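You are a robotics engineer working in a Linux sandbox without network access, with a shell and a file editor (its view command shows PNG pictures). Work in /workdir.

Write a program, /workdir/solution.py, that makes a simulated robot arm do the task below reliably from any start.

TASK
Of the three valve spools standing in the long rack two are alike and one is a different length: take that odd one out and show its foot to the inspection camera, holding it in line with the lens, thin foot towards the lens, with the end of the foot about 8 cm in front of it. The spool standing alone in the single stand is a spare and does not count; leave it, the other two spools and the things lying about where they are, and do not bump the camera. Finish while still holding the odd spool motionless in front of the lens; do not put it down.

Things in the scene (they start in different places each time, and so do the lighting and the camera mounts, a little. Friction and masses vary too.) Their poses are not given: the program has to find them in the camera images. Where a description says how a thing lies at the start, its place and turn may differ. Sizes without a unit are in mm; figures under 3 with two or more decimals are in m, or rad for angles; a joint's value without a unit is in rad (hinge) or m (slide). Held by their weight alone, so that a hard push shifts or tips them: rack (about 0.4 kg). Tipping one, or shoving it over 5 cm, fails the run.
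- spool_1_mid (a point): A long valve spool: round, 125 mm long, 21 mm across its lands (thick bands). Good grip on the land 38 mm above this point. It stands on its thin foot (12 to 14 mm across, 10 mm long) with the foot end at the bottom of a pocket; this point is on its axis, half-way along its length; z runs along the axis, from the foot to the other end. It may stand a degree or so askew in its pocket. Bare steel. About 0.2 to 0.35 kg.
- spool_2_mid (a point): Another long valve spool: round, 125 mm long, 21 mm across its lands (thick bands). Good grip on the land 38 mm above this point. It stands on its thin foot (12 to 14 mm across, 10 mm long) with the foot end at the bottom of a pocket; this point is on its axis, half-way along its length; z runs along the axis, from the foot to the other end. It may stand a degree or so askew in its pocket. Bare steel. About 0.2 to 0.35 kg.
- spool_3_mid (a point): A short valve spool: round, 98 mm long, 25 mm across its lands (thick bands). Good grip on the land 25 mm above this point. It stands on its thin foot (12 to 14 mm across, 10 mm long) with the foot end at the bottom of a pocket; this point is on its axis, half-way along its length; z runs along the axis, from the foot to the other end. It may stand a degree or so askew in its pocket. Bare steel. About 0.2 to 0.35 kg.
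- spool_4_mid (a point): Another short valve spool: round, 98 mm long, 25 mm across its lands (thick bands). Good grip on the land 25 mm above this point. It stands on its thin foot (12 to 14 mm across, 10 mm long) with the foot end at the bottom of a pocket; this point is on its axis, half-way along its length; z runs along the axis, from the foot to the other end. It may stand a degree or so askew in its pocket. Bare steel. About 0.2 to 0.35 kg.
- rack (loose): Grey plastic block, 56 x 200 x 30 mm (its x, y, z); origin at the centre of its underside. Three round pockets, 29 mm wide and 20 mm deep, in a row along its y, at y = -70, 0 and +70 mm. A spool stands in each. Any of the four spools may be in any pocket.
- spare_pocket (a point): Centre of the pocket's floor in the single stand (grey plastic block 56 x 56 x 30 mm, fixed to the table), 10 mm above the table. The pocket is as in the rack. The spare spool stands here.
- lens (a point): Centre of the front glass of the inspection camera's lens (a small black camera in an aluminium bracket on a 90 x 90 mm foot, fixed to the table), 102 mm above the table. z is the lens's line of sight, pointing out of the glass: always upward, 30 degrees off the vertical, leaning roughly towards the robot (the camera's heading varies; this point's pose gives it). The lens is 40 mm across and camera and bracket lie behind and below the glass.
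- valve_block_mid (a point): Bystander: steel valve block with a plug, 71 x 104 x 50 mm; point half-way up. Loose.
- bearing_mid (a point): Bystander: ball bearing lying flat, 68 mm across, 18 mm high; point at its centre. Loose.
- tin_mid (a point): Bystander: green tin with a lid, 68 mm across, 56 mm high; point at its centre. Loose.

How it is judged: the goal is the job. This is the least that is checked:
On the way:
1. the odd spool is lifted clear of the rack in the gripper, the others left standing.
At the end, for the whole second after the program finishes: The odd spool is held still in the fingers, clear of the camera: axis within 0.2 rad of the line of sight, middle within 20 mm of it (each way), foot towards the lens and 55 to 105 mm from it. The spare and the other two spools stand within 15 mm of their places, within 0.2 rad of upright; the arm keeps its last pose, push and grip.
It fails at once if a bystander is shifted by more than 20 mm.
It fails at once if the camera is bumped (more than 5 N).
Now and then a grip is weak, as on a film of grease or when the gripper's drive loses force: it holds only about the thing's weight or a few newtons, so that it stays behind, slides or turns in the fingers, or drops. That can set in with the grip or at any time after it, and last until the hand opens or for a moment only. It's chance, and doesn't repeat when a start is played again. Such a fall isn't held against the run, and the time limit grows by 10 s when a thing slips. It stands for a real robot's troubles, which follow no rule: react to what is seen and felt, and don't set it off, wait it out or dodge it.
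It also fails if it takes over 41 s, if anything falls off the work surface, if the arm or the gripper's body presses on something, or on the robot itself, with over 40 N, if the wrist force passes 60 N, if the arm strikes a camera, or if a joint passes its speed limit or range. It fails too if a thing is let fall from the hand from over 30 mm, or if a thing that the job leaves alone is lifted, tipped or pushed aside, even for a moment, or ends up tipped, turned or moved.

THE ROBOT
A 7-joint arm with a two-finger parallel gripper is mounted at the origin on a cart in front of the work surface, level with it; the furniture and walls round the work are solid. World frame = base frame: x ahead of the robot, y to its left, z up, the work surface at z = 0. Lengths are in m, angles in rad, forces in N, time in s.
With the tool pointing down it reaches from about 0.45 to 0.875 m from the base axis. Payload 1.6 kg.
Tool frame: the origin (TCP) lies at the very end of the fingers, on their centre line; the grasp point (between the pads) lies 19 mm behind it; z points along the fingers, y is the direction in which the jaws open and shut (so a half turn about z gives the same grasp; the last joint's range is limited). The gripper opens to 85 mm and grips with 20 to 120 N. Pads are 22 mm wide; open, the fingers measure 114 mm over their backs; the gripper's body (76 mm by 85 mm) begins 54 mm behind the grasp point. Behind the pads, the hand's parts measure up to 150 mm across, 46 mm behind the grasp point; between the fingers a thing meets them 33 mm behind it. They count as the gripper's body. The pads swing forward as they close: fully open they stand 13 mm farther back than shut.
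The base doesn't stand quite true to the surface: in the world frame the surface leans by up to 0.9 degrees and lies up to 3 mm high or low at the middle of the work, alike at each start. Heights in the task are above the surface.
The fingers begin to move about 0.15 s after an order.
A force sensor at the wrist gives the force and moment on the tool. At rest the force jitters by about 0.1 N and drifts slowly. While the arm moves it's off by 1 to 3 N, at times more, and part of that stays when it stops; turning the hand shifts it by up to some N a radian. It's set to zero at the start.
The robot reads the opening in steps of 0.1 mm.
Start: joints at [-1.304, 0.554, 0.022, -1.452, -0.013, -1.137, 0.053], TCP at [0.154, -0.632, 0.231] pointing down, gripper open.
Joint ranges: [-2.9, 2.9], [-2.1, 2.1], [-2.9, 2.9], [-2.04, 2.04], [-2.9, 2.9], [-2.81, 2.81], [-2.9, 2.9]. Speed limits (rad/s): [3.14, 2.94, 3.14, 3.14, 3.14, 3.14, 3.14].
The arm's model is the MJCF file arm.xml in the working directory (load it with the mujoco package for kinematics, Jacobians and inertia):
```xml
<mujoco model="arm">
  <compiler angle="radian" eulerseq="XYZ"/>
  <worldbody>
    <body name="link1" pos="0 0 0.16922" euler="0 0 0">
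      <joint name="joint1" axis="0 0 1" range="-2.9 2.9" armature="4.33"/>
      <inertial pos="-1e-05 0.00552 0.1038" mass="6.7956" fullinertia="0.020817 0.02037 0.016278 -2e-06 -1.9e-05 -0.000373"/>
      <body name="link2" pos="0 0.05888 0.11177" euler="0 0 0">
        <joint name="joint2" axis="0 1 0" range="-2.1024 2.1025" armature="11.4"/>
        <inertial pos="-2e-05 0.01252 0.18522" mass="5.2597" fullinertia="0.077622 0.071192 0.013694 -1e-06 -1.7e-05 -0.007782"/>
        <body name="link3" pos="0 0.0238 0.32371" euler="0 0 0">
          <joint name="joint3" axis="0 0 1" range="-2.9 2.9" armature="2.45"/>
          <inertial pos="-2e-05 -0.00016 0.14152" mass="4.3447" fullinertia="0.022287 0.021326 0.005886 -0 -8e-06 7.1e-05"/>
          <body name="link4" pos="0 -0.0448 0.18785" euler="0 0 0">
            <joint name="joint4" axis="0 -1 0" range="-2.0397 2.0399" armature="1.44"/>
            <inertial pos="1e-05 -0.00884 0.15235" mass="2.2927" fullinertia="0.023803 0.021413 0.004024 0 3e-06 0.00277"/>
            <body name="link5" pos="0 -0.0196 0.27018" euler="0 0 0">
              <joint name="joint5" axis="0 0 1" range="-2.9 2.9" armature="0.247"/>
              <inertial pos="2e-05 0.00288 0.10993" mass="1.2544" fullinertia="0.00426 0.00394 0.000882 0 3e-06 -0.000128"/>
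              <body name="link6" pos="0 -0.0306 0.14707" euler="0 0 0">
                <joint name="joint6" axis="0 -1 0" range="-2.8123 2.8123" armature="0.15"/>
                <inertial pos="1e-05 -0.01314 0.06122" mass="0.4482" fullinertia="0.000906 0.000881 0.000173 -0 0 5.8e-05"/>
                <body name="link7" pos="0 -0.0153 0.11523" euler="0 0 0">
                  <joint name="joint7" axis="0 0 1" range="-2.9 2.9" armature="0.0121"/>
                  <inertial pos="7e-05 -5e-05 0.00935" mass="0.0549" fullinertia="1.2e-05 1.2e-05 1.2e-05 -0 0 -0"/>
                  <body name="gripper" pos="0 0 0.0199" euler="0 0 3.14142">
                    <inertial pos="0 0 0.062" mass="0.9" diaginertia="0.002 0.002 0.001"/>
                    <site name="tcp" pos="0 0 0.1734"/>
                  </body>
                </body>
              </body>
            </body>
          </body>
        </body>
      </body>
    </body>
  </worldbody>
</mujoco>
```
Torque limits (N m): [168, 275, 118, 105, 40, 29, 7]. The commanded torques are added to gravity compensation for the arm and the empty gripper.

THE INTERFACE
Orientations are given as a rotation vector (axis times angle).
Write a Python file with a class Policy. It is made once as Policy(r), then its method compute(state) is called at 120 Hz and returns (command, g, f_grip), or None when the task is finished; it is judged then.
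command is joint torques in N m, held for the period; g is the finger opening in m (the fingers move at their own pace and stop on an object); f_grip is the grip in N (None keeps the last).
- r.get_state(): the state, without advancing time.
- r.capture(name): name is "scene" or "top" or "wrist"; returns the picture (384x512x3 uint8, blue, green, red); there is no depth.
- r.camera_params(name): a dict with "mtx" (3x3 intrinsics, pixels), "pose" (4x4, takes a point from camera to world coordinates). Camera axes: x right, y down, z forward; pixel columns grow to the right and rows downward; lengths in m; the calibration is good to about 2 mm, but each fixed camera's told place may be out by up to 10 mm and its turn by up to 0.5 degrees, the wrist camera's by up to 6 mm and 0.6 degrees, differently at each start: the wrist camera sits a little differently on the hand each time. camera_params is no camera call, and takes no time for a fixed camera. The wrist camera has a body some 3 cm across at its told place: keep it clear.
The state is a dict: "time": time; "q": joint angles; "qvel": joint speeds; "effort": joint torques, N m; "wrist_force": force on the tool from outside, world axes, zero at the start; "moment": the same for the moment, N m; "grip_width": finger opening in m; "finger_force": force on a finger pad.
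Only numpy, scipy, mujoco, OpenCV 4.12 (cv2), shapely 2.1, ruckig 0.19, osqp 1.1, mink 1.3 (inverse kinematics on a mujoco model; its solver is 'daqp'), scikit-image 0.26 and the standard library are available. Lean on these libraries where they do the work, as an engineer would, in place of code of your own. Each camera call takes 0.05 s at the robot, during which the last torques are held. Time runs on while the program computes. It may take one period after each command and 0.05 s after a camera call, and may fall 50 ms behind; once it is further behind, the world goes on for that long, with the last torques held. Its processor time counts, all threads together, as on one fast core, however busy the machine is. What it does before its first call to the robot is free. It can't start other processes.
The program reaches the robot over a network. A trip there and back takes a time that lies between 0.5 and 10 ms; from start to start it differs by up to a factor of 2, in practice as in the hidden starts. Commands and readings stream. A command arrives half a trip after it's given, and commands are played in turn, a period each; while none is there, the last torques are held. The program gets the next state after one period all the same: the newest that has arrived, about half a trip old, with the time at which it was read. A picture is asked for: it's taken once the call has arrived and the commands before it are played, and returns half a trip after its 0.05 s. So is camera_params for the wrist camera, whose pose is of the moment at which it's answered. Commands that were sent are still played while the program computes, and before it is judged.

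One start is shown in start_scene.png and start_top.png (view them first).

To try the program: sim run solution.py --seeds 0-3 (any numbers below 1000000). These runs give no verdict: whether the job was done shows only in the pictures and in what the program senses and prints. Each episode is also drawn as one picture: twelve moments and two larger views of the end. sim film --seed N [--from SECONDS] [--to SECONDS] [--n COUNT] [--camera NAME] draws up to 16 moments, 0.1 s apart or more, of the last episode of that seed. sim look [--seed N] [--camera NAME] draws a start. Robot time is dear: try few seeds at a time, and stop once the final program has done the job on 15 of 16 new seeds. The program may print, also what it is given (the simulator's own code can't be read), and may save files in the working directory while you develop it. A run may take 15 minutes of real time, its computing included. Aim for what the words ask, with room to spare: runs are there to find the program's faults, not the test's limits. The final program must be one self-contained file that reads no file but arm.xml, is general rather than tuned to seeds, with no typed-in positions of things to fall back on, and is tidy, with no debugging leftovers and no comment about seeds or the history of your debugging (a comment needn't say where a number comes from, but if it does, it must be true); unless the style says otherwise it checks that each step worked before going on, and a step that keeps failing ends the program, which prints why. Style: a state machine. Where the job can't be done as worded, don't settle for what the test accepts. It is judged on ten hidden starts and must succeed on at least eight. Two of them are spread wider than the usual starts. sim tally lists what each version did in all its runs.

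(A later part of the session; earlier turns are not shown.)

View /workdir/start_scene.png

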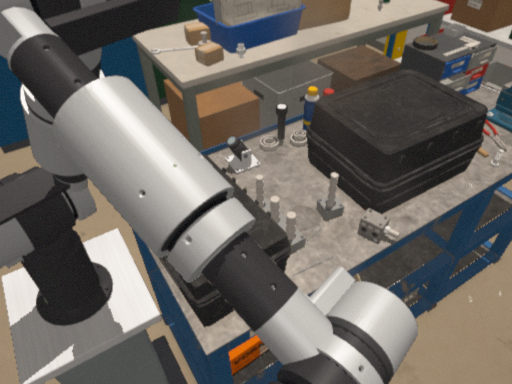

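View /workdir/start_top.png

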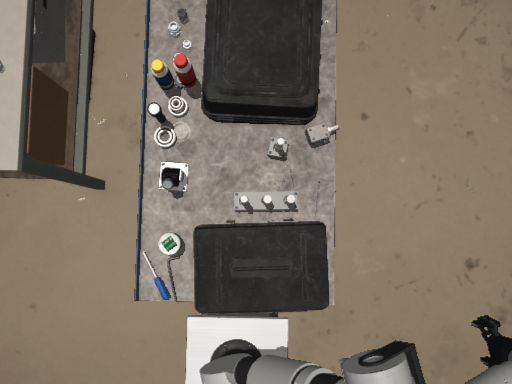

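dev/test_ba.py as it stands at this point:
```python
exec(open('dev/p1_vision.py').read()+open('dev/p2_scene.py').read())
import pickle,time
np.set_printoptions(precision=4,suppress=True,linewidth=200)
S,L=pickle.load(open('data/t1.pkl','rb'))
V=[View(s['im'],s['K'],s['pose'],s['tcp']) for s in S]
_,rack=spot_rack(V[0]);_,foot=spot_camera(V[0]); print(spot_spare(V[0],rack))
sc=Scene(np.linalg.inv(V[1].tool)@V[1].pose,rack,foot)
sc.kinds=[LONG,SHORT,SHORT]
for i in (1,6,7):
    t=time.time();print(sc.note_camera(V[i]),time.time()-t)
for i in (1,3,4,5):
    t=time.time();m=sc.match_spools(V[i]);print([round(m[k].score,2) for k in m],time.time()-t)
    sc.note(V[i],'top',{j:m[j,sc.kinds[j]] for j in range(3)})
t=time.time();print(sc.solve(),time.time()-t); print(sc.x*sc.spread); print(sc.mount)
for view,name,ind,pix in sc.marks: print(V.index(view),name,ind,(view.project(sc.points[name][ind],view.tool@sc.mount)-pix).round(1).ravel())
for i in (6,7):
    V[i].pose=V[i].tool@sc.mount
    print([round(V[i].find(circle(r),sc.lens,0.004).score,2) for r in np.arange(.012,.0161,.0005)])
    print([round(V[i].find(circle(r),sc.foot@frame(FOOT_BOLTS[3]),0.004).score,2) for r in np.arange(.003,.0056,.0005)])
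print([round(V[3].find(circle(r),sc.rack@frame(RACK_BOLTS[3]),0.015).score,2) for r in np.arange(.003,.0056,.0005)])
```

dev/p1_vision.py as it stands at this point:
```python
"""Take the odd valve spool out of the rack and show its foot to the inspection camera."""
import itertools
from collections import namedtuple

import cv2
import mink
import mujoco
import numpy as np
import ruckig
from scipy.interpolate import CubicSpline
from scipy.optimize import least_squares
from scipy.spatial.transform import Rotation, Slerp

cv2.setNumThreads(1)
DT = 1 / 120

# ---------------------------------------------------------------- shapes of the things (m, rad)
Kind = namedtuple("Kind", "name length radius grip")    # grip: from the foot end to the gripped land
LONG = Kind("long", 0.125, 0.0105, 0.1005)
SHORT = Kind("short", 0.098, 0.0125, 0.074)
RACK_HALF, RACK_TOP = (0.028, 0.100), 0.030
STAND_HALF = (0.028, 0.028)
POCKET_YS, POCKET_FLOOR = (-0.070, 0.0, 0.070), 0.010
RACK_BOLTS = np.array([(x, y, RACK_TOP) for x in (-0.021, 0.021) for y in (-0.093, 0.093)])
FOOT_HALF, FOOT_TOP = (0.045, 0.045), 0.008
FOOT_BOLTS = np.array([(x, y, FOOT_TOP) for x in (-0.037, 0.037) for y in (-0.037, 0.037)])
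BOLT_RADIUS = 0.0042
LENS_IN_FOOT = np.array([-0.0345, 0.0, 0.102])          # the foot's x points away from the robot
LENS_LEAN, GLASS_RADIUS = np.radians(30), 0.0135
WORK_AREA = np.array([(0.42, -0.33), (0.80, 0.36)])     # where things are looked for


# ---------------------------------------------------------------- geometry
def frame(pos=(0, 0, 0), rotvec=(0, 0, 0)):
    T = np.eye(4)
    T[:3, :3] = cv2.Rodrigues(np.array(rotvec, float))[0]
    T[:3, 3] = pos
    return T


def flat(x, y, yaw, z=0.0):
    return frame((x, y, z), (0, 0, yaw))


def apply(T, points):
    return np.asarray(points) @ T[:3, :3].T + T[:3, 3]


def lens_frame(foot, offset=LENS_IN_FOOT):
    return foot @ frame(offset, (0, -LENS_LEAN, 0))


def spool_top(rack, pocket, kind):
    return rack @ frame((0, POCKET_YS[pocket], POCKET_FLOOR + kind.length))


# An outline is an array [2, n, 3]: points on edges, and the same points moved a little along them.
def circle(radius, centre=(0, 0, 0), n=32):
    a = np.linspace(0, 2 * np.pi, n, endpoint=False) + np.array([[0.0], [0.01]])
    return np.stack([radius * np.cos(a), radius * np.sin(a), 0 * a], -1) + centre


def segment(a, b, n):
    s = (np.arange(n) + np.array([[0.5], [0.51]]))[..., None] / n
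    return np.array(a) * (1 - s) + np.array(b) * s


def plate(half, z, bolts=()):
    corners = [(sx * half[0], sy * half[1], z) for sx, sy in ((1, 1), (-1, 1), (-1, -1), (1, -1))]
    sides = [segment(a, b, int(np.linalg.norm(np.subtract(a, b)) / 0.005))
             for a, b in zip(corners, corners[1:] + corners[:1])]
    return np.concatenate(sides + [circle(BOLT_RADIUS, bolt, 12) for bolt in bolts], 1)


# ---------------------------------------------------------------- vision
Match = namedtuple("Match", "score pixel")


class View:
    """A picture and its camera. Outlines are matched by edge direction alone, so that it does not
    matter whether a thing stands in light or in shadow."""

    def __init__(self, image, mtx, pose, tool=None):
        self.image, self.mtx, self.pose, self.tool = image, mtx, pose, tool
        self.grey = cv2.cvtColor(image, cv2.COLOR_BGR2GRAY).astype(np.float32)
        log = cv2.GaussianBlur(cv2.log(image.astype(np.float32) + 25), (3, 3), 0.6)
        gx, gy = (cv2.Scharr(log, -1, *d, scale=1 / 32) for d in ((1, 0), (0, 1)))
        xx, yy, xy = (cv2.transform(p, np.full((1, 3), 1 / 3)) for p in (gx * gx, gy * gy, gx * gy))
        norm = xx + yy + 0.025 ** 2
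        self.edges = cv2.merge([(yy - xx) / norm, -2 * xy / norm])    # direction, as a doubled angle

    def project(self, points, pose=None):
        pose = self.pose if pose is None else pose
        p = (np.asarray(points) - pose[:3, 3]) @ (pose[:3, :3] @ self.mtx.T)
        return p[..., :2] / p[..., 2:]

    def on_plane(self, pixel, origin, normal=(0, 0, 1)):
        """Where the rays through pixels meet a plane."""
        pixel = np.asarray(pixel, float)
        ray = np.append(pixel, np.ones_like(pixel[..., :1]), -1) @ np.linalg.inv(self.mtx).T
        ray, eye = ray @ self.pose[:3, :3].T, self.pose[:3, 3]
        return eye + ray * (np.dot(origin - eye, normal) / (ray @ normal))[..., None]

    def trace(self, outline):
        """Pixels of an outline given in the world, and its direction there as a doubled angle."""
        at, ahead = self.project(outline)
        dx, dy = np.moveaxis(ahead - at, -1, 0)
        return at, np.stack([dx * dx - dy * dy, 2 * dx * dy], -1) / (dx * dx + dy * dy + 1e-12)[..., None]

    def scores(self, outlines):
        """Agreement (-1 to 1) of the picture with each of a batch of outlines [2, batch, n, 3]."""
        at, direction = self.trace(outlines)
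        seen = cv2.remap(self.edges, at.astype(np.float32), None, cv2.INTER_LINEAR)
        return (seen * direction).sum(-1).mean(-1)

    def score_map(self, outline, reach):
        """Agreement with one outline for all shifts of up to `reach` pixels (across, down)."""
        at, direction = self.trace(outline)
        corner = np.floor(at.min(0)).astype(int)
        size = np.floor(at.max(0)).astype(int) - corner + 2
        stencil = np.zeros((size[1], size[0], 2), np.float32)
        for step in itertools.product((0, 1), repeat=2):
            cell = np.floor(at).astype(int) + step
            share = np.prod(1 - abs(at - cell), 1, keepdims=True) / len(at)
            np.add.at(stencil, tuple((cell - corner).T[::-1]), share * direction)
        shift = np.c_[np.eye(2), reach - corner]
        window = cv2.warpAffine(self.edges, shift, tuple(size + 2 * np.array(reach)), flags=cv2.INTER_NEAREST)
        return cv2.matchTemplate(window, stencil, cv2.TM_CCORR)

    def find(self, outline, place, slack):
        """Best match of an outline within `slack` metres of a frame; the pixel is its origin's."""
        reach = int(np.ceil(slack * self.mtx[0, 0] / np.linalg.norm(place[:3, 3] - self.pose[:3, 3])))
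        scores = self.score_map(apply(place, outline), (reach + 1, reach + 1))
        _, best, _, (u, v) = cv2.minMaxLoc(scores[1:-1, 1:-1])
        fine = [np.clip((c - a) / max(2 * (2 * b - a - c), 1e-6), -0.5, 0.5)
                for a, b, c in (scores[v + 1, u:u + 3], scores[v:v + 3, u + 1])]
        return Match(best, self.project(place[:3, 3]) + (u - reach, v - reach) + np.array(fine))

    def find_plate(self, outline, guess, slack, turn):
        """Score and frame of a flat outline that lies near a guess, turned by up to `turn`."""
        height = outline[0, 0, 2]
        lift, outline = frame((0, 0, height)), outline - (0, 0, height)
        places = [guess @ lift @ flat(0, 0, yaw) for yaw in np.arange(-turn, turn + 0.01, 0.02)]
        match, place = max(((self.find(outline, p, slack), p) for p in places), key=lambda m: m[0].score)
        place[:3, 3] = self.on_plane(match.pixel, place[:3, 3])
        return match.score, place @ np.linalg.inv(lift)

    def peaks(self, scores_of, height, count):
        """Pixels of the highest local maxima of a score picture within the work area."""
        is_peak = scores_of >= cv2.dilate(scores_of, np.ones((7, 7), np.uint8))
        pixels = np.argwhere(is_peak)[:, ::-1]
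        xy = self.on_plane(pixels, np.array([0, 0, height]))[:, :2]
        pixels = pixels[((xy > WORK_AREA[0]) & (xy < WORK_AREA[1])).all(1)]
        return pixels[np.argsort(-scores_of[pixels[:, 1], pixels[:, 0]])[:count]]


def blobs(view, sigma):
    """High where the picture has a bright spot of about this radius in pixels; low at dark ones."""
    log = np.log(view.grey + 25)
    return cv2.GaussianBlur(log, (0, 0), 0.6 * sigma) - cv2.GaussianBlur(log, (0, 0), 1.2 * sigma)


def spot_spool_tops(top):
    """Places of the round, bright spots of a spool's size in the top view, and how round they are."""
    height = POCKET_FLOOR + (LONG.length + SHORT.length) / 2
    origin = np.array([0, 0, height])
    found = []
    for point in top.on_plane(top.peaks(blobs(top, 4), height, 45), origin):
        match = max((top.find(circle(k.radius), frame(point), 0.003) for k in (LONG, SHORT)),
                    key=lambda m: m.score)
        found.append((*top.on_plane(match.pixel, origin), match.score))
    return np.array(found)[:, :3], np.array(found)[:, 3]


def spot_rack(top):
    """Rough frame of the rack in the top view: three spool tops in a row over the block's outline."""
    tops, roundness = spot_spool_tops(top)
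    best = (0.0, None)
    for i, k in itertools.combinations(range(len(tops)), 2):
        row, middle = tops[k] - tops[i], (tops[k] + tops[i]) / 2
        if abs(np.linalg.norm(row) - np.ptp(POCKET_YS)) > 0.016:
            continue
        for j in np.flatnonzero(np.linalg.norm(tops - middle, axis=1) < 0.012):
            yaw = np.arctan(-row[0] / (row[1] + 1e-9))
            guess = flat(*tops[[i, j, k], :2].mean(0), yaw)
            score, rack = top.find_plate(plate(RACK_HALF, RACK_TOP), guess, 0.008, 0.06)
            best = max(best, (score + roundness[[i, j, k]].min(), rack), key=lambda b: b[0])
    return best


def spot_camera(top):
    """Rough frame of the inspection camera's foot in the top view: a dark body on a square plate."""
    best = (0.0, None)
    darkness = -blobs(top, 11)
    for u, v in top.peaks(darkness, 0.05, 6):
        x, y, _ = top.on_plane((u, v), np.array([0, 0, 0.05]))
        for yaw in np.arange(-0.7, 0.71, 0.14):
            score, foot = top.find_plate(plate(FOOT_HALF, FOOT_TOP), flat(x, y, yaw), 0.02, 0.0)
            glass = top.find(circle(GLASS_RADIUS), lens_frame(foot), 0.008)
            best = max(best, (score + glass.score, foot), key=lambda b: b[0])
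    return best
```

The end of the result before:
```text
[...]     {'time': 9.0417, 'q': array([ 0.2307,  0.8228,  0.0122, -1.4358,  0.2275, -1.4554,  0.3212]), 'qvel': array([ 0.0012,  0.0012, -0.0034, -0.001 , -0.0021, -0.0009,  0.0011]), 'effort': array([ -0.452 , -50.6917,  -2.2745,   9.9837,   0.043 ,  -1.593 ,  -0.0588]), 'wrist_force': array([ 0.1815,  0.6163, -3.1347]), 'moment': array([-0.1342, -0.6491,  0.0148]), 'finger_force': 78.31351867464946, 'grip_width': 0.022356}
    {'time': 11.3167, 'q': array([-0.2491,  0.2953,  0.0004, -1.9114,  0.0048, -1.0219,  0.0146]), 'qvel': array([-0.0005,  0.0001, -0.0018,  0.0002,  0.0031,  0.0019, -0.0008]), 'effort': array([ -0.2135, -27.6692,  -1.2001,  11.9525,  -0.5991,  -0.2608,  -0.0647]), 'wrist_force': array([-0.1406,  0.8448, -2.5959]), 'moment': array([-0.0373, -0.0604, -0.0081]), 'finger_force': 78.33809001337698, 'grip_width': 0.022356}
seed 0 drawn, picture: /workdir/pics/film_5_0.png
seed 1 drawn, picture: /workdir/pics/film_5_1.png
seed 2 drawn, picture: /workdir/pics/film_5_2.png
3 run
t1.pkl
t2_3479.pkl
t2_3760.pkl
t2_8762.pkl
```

```bash
cd /workdir; python - <<'E'
import pickle,numpy as np,cv2,glob,os
rows=[]
for f in sorted(glob.glob('data/t2_*'),key=os.path.getmtime):
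    S,L=pickle.load(open(f,'rb')); print(f,S[0]['kind'],S[0]['top'])
    rows.append(np.hstack([S[i]['im'] for i in (2,3,4,6)])); rows.append(np.hstack([S[i]['im'] for i in (7,8,10,11)]))
cv2.imwrite('m.png',np.vstack(rows))
E
```

View /workdir/m.png

View /workdir/pics/film_5_2.png

```text
data/t2_8762.pkl short [0.51486465 0.1663271  0.1072993 ]
data/t2_3479.pkl long [ 0.51030411 -0.1474228   0.13178799]
data/t2_3760.pkl long [0.58378318 0.0736858  0.13452051]
```

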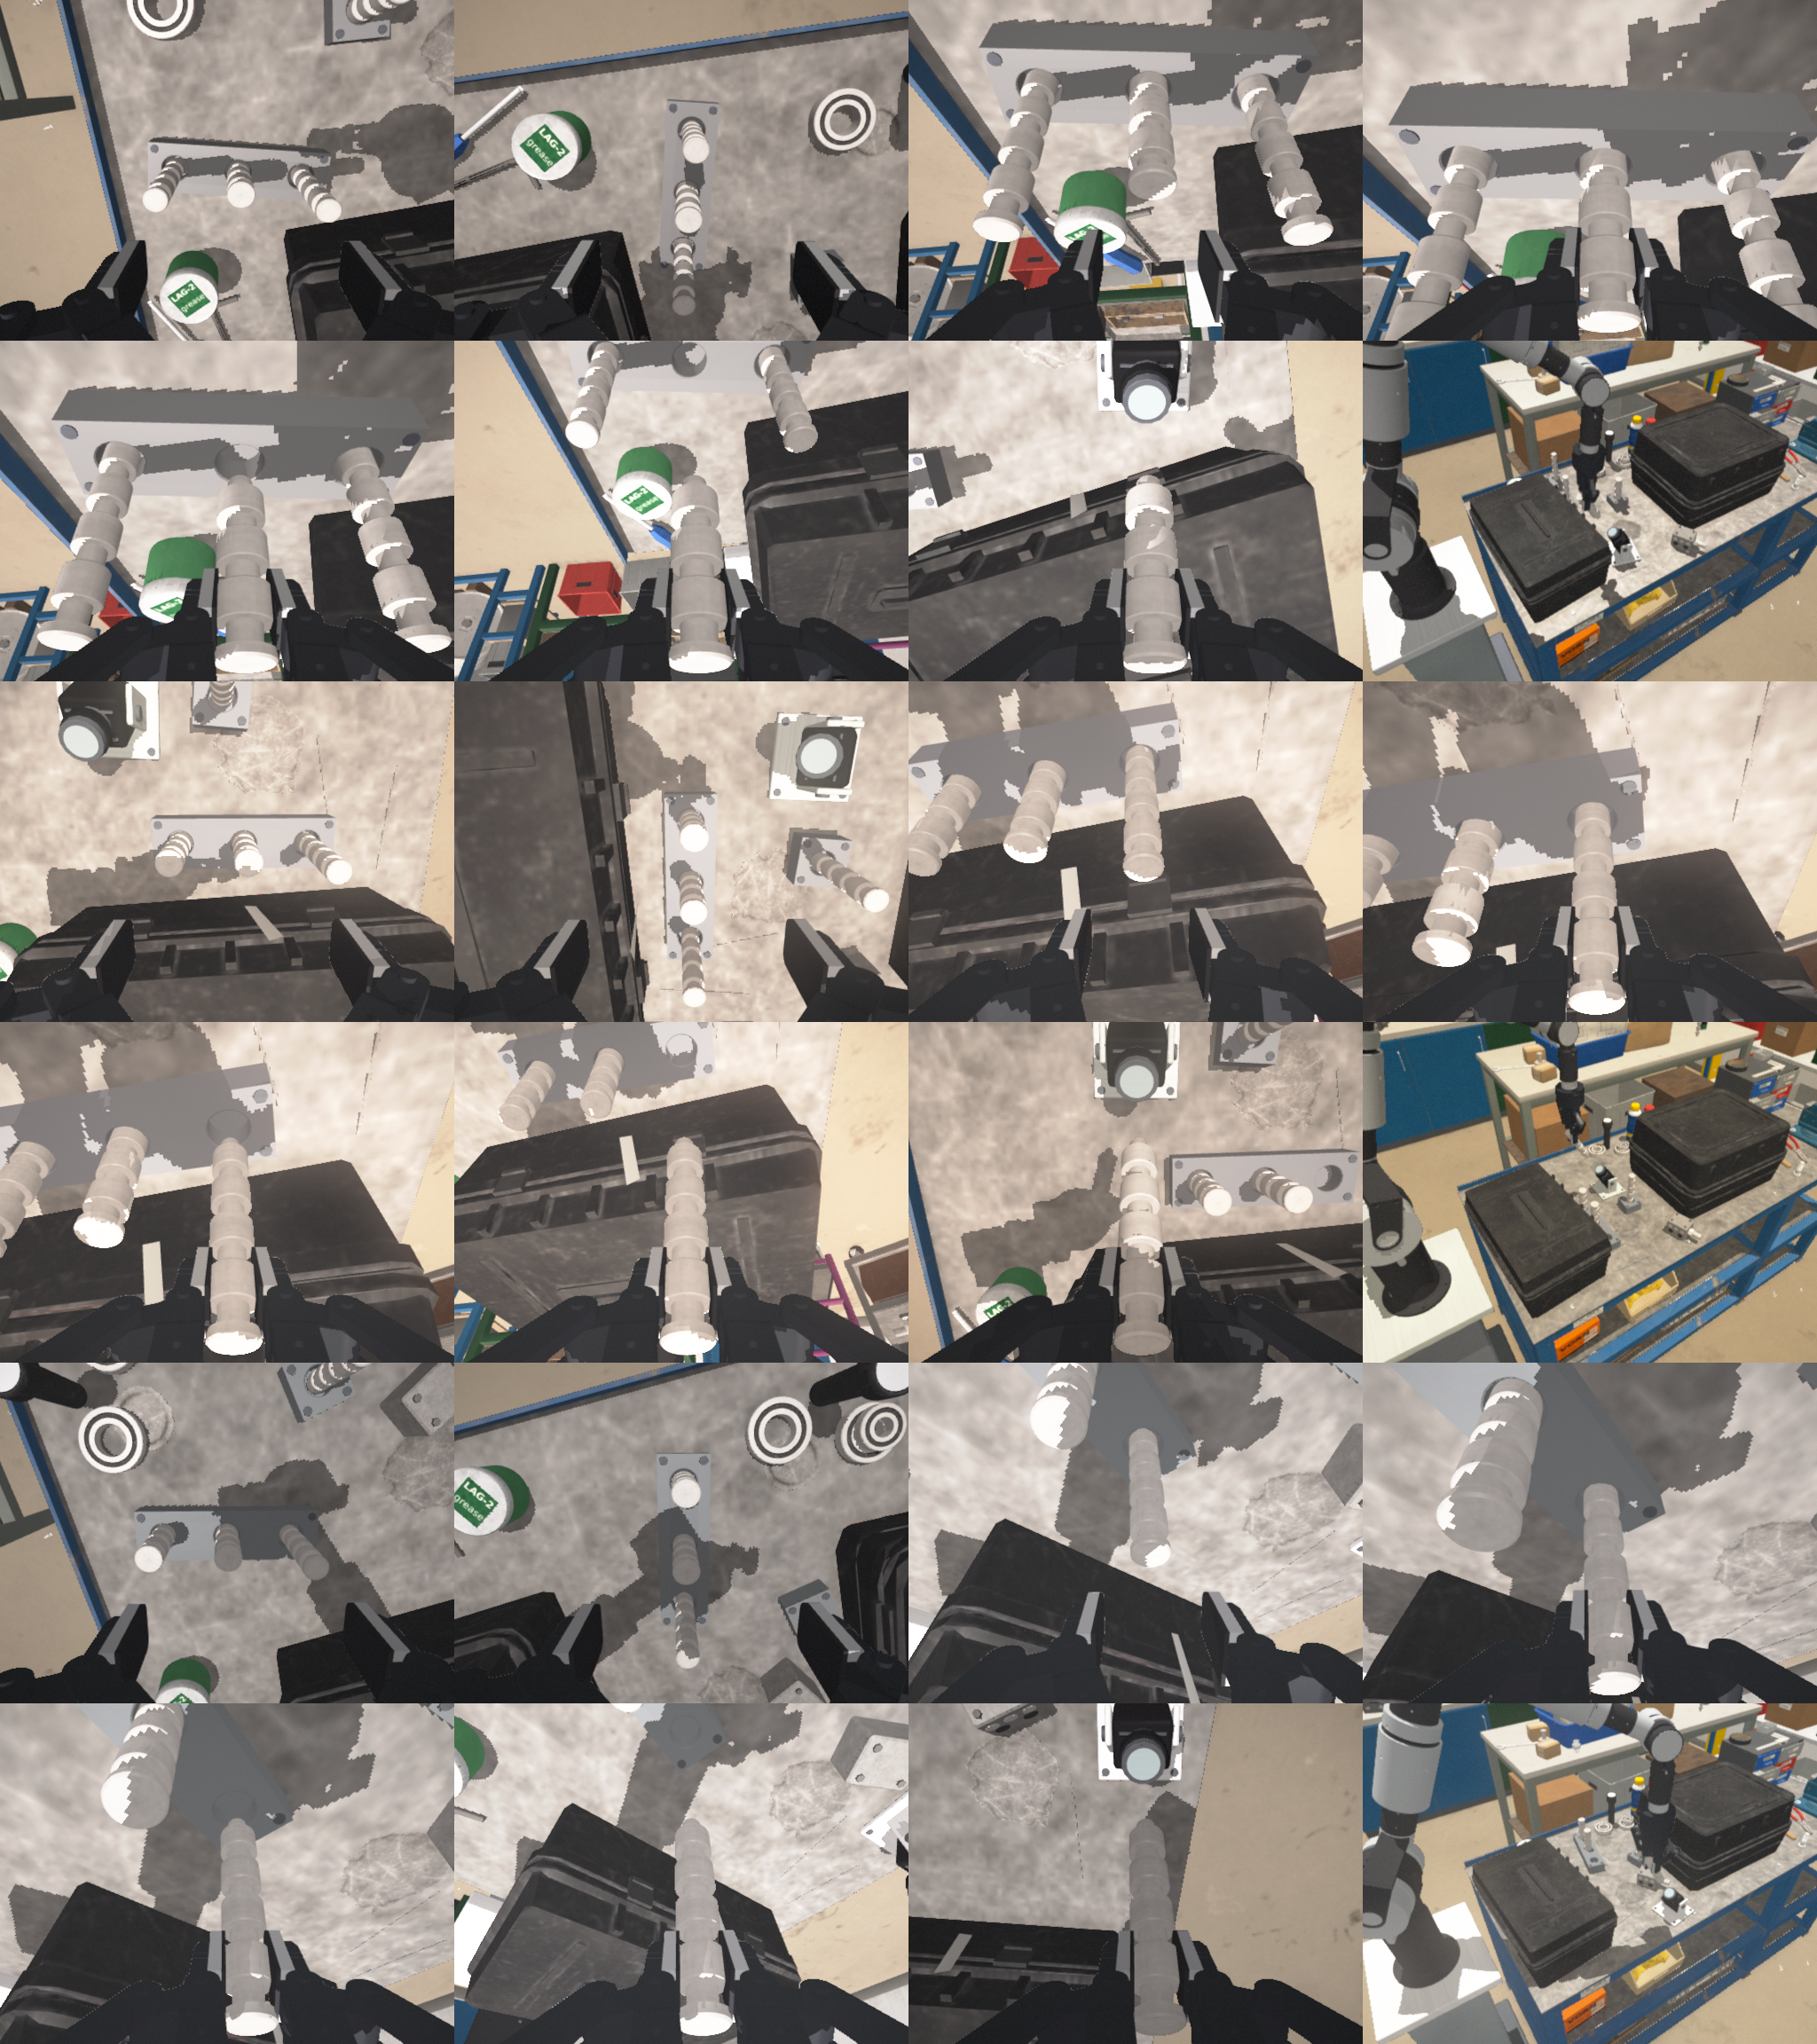

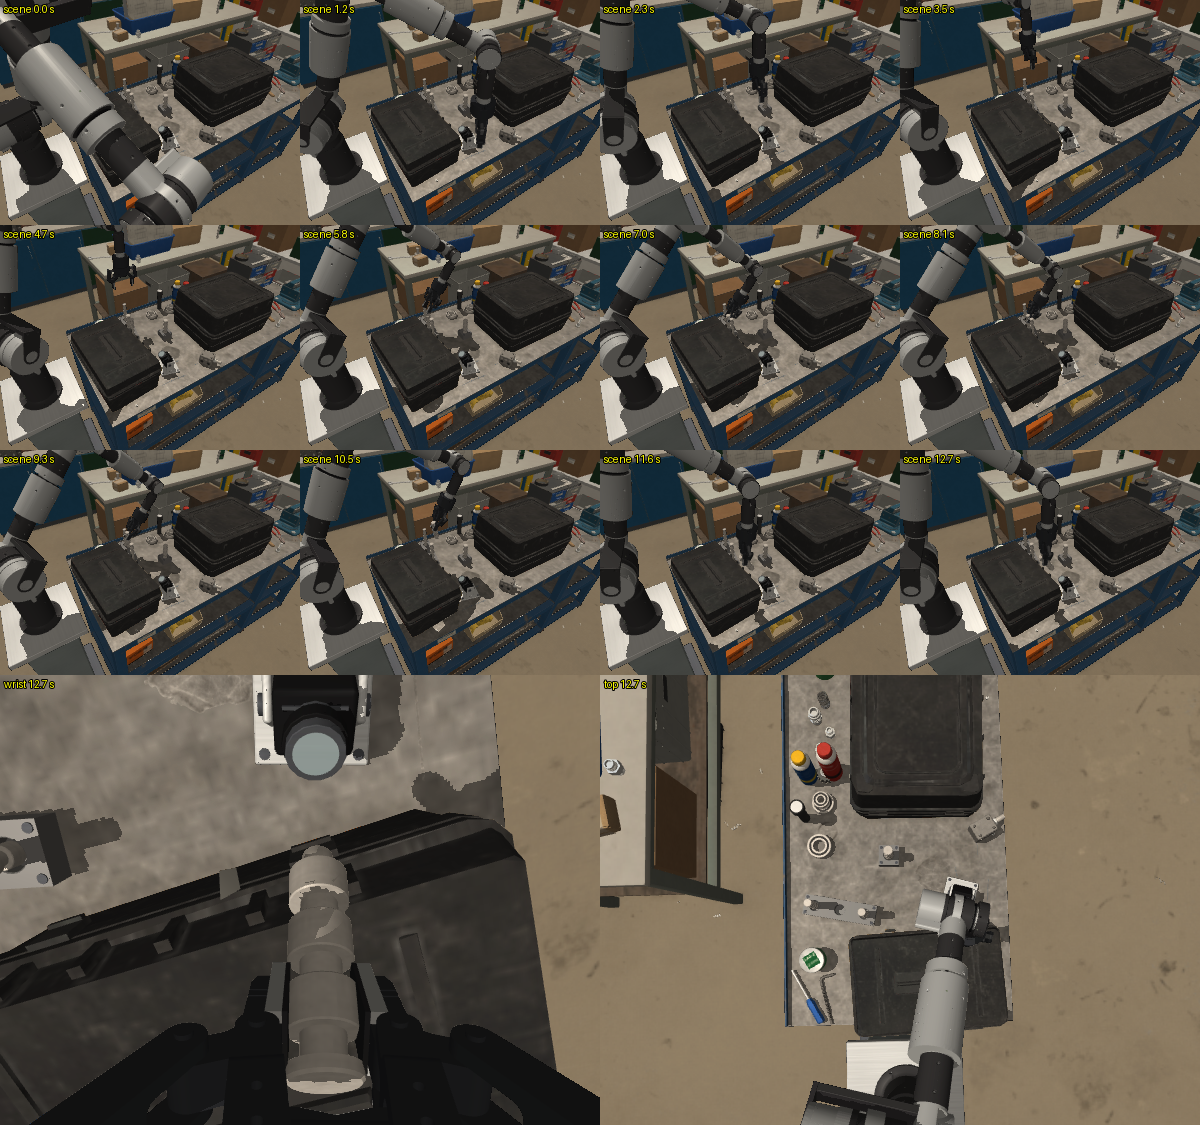

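```bash
cd /workdir; cat > dev/prof.py <<'E'
exec(open('dev/p1_vision.py').read())
import pickle
def hold(kind,slant,slide=0,side=0):
    return frame((side,0,-0.019))@frame(rotvec=(0,slant,0))@frame(rotvec=(np.pi,0,0))@frame((0,0,-kind.grip-slide))
out=[]
for f,idx in (('8762',(7,10)),('3479',(7,8)),('3760',(8,))):
    S,L=pickle.load(open(f'data/t2_{f}.pkl','rb')); kind=LONG if S[0]['kind']=='long' else SHORT
    for i in idx:
        v=View(S[i]['im'],S[i]['K'],S[0]['mount']); H=hold(kind,S[0]['slant'])
        z,y=np.meshgrid(np.arange(-0.01,0.135,0.0001),np.arange(-0.018,0.018,0.0001))
        px=v.project(apply(H,np.stack([0*z,y,z],-1))).astype(np.float32)
        im=cv2.remap(S[i]['im'],px,None,cv2.INTER_CUBIC)
        for k in range(0,136,5): cv2.line(im,(100+k*10,0),(100+k*10,12 if k%10 else 25),(0,0,255),1); 
        for k in range(0,136,10): cv2.putText(im,str(k),(90+k*10,40),0,0.5,(0,0,255),1)
        out.append(im)
cv2.imwrite('m.png',np.vstack(out))
E
python dev/prof.py
```

View /workdir/m.png

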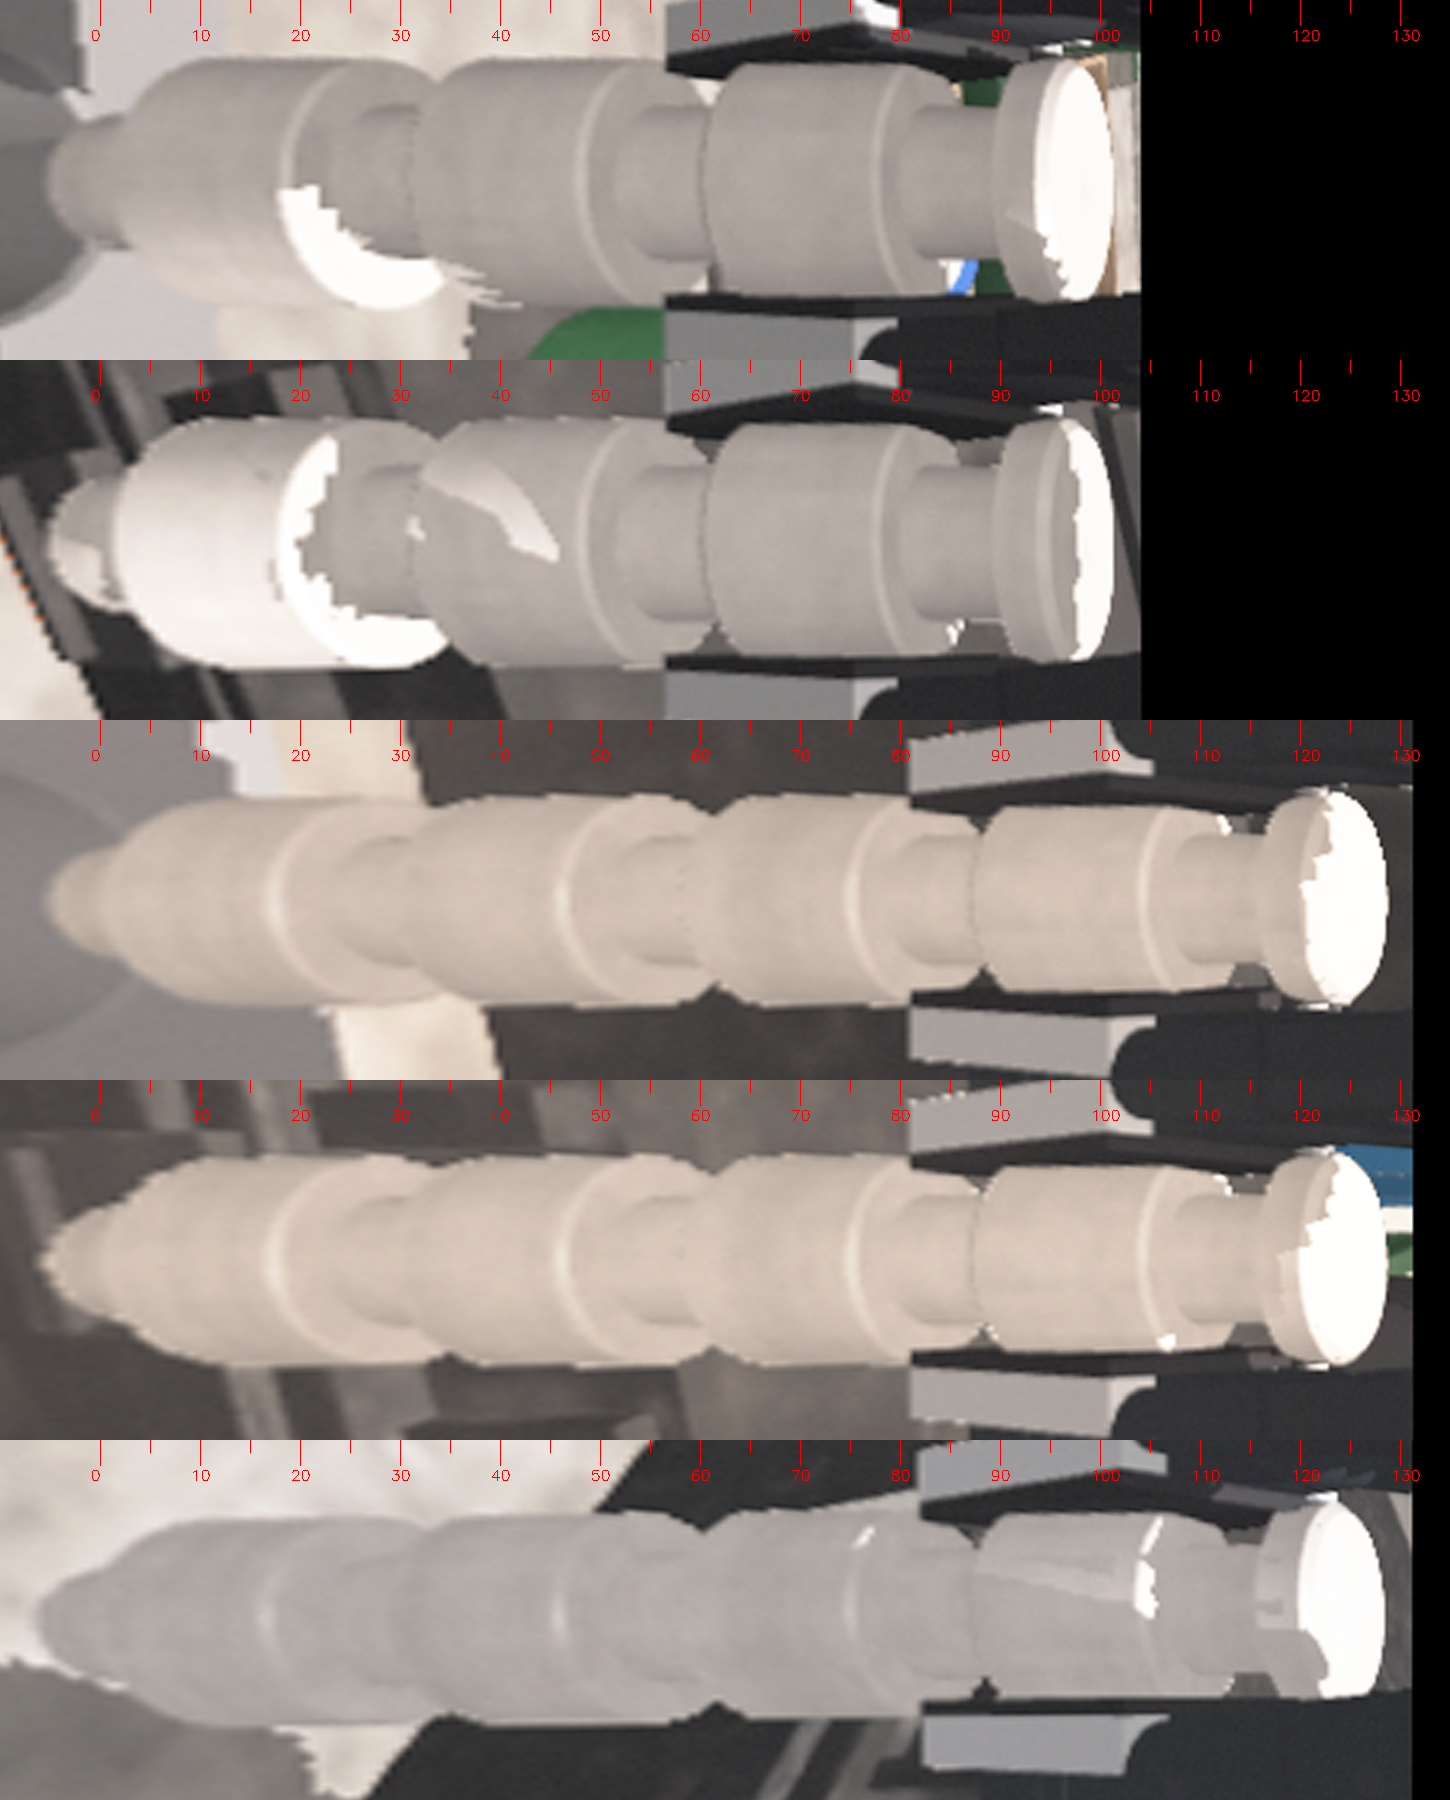

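```bash
cd /workdir; cat > dev/p2b_spool.py <<'E'


def spool_outline(kind):
    """Edges of a spool in its own frame (origin at the foot end, z along it), seen from its +x side."""
    starts = np.arange(FOOT_LENGTH, kind.length - LAND_LENGTH, LAND_PITCH)
    sections = [(z, z + LAND_LENGTH, kind.radius) for z in starts]
    sections += [(kind.length - CAP_LENGTH, kind.length, kind.radius), (0, FOOT_LENGTH / 2, kind.foot_radius)]
    parts = [circle(kind.radius, (0, 0, kind.length), 24), circle(kind.foot_radius, n=20)[:, np.r_[-4:5]]]
    for low, high, radius in sections:
        parts += [segment((0, y, low), (0, y, high), 1 + int((high - low) / 0.004)) for y in (-radius, radius)]
        if low > 0:
            parts += [circle(radius, (0, 0, z), 14)[:, np.r_[-3:4]] for z in (low, high)]
    return np.concatenate(parts, 1)


def held_spools(kind, holds):
    """Frames, in the tool frame, of a spool between the pads. A hold is (slant, slide, aside, across):
    the turn about the jaw axis, the slide towards the foot, and the offsets in and across the jaws' plane."""
    slant, slide, aside, across = np.atleast_2d(holds).T
    T = np.tile(np.eye(4), (len(slant), 1, 1))
    T[:, 0, 0], T[:, 2, 0] = np.cos(slant), -np.sin(slant)
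    T[:, 1, 1] = -1
    T[:, 0, 2], T[:, 2, 2] = -np.sin(slant), -np.cos(slant)
    T[:, :3, 3] = T[:, :3, 0] * aside[:, None] - T[:, :3, 2] * (kind.grip + slide)[:, None]
    T[:, 1, 3] += across
    T[:, 2, 3] -= GRASP_DEPTH
    return T


def fit_outline(view, outline, frames_of, starts, spread, rounds=7, count=220):
    """Random search that narrows in on the parameters for which frames_of() matches the picture best."""
    rng = np.random.default_rng(0)
    outline = outline.astype(np.float32)
    pool = np.atleast_2d(starts)
    for i in range(rounds + 1):
        T = frames_of(pool).astype(np.float32)
        scores = view.scores(outline[:, None] @ T[:, :3, :3].transpose(0, 2, 1) + T[:, None, :3, 3])
        order = np.argsort(-scores)[:max(4, 24 >> i)]
        best, best_score = pool[order], scores[order[0]]
        parents = best[rng.integers(len(best), size=count)]
        pool = np.vstack([best, parents + rng.normal(size=parents.shape) * spread * 0.7 ** i])
    return best_score, best[0]
E
python - <<'E'
import re
s=open('/workdir/dev/p1_vision.py').read()
s=s.replace('"name length radius grip")    #','"name length radius foot_radius grip")    #').replace('0.0105, 0.1005','0.0105, 0.006, 0.1005').replace('0.0125, 0.074','0.0125, 0.007, 0.074')
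s=s.replace('RACK_HALF, RACK_TOP =','FOOT_LENGTH, LAND_LENGTH, LAND_PITCH, CAP_LENGTH = 0.010, 0.018, 0.0275, 0.005\nGRASP_DEPTH = 0.019\nRACK_HALF, RACK_TOP =')
s=s.replace('''        p = (np.asarray(points) - pose[:3, 3]) @ (pose[:3, :3] @ self.mtx.T)
''','''        points = np.asarray(points)
        p = (points - pose[:3, 3].astype(points.dtype)) @ (pose[:3, :3] @ self.mtx.T).astype(points.dtype)
''').replace('np.array([[0.0], [0.01]])','np.array([[0.0], [0.03]])').replace('[[0.5], [0.51]]','[[0.5], [0.6]]')
open('/workdir/dev/p1_vision.py','w').write(s)
E
cat > dev/test_hold.py <<'E'
exec(open('dev/p1_vision.py').read()+open('dev/p2b_spool.py').read())
import pickle,time
np.set_printoptions(precision=4,suppress=True,linewidth=200)
rng=np.random.default_rng(1)
for f in ('8762','3479','3760'):
    S,L=pickle.load(open(f'data/t2_{f}.pkl','rb')); kind=LONG if S[0]['kind']=='long' else SHORT
    o=spool_outline(kind); th=S[0]['slant']
    for i in (6,7,8,10):
        v=View(S[i]['im'],S[i]['K'],S[0]['mount']); fr=lambda h:held_spools(kind,h)
        t=time.time(); s,h=fit_outline(v,o,fr,[th,0,0,0],np.array([.02,.002,.002,.0007])); t1=time.time()
        st=rng.uniform([-.2,-.01,-.012,-.001],[1.0,.045,.012,.001],(2500,4))
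        s2,h2=fit_outline(v,o,fr,st,np.array([.04,.003,.003,.0007]),9,300);t2=time.time()
        print(f,i,round(th,3),'%.2f'%s,h,'| %.2f'%s2,h2,'%.3f %.3f'%(t1-t,t2-t1),o.shape[1])
E
python dev/test_hold.py
```

```text
8762 6 0.611 0.48 [ 0.5873  0.0017 -0.0053  0.0001] | 0.48 [ 0.5894  0.0019 -0.0056  0.    ] 0.016 0.058 127
8762 7 0.611 0.53 [ 0.5979  0.0016 -0.0044  0.0001] | 0.53 [ 0.5971  0.0016 -0.0044  0.0002] 0.015 0.052 127
8762 8 0.611 0.52 [ 0.6466  0.0015 -0.0065  0.0001] | 0.52 [ 0.644   0.0015 -0.0064  0.0001] 0.017 0.049 127
8762 10 0.611 0.59 [ 0.6396  0.0015 -0.0064  0.0003] | 0.59 [ 0.6259  0.0012 -0.0049  0.0003] 0.015 0.048 127
3479 6 0.524 0.54 [ 0.4927  0.0015 -0.0034  0.    ] | 0.54 [ 0.4924  0.0016 -0.0033  0.    ] 0.018 0.066 151
3479 7 0.524 0.54 [ 0.5151  0.0017 -0.0034  0.0002] | 0.54 [ 0.4858 -0.0006  0.0013 -0.0003] 0.017 0.057 151
3479 8 0.524 0.58 [ 0.4845 -0.0007  0.0015 -0.0003] | 0.55 [ 0.5143  0.0016 -0.0031  0.0002] 0.017 0.058 151
3479 10 0.524 0.50 [ 0.4882  0.0011 -0.0026 -0.0005] | 0.50 [ 0.4869  0.001  -0.0024 -0.0005] 0.017 0.059 151
3760 6 0.524 0.44 [0.4721 0.     0.0004 0.0005] | 0.44 [ 0.4844  0.0006 -0.0009  0.0005] 0.017 0.062 151
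3760 7 0.524 0.46 [0.4955 0.0004 0.0005 0.0003] | 0.46 [0.4949 0.0003 0.0008 0.0003] 0.018 0.061 151
3760 8 0.524 0.42 [0.4993 0.0002 0.0009 0.0003] | 0.42 [0.4983 0.0003 0.0006 0.0004] 0.017 0.057 151
3760 10 0.524 0.39 [ 0.4888 -0.0004  0.0017  0.0003] | 0.39 [ 0.4882 -0.0003  0.0016  0.0003] 0.017 0.059 151
```

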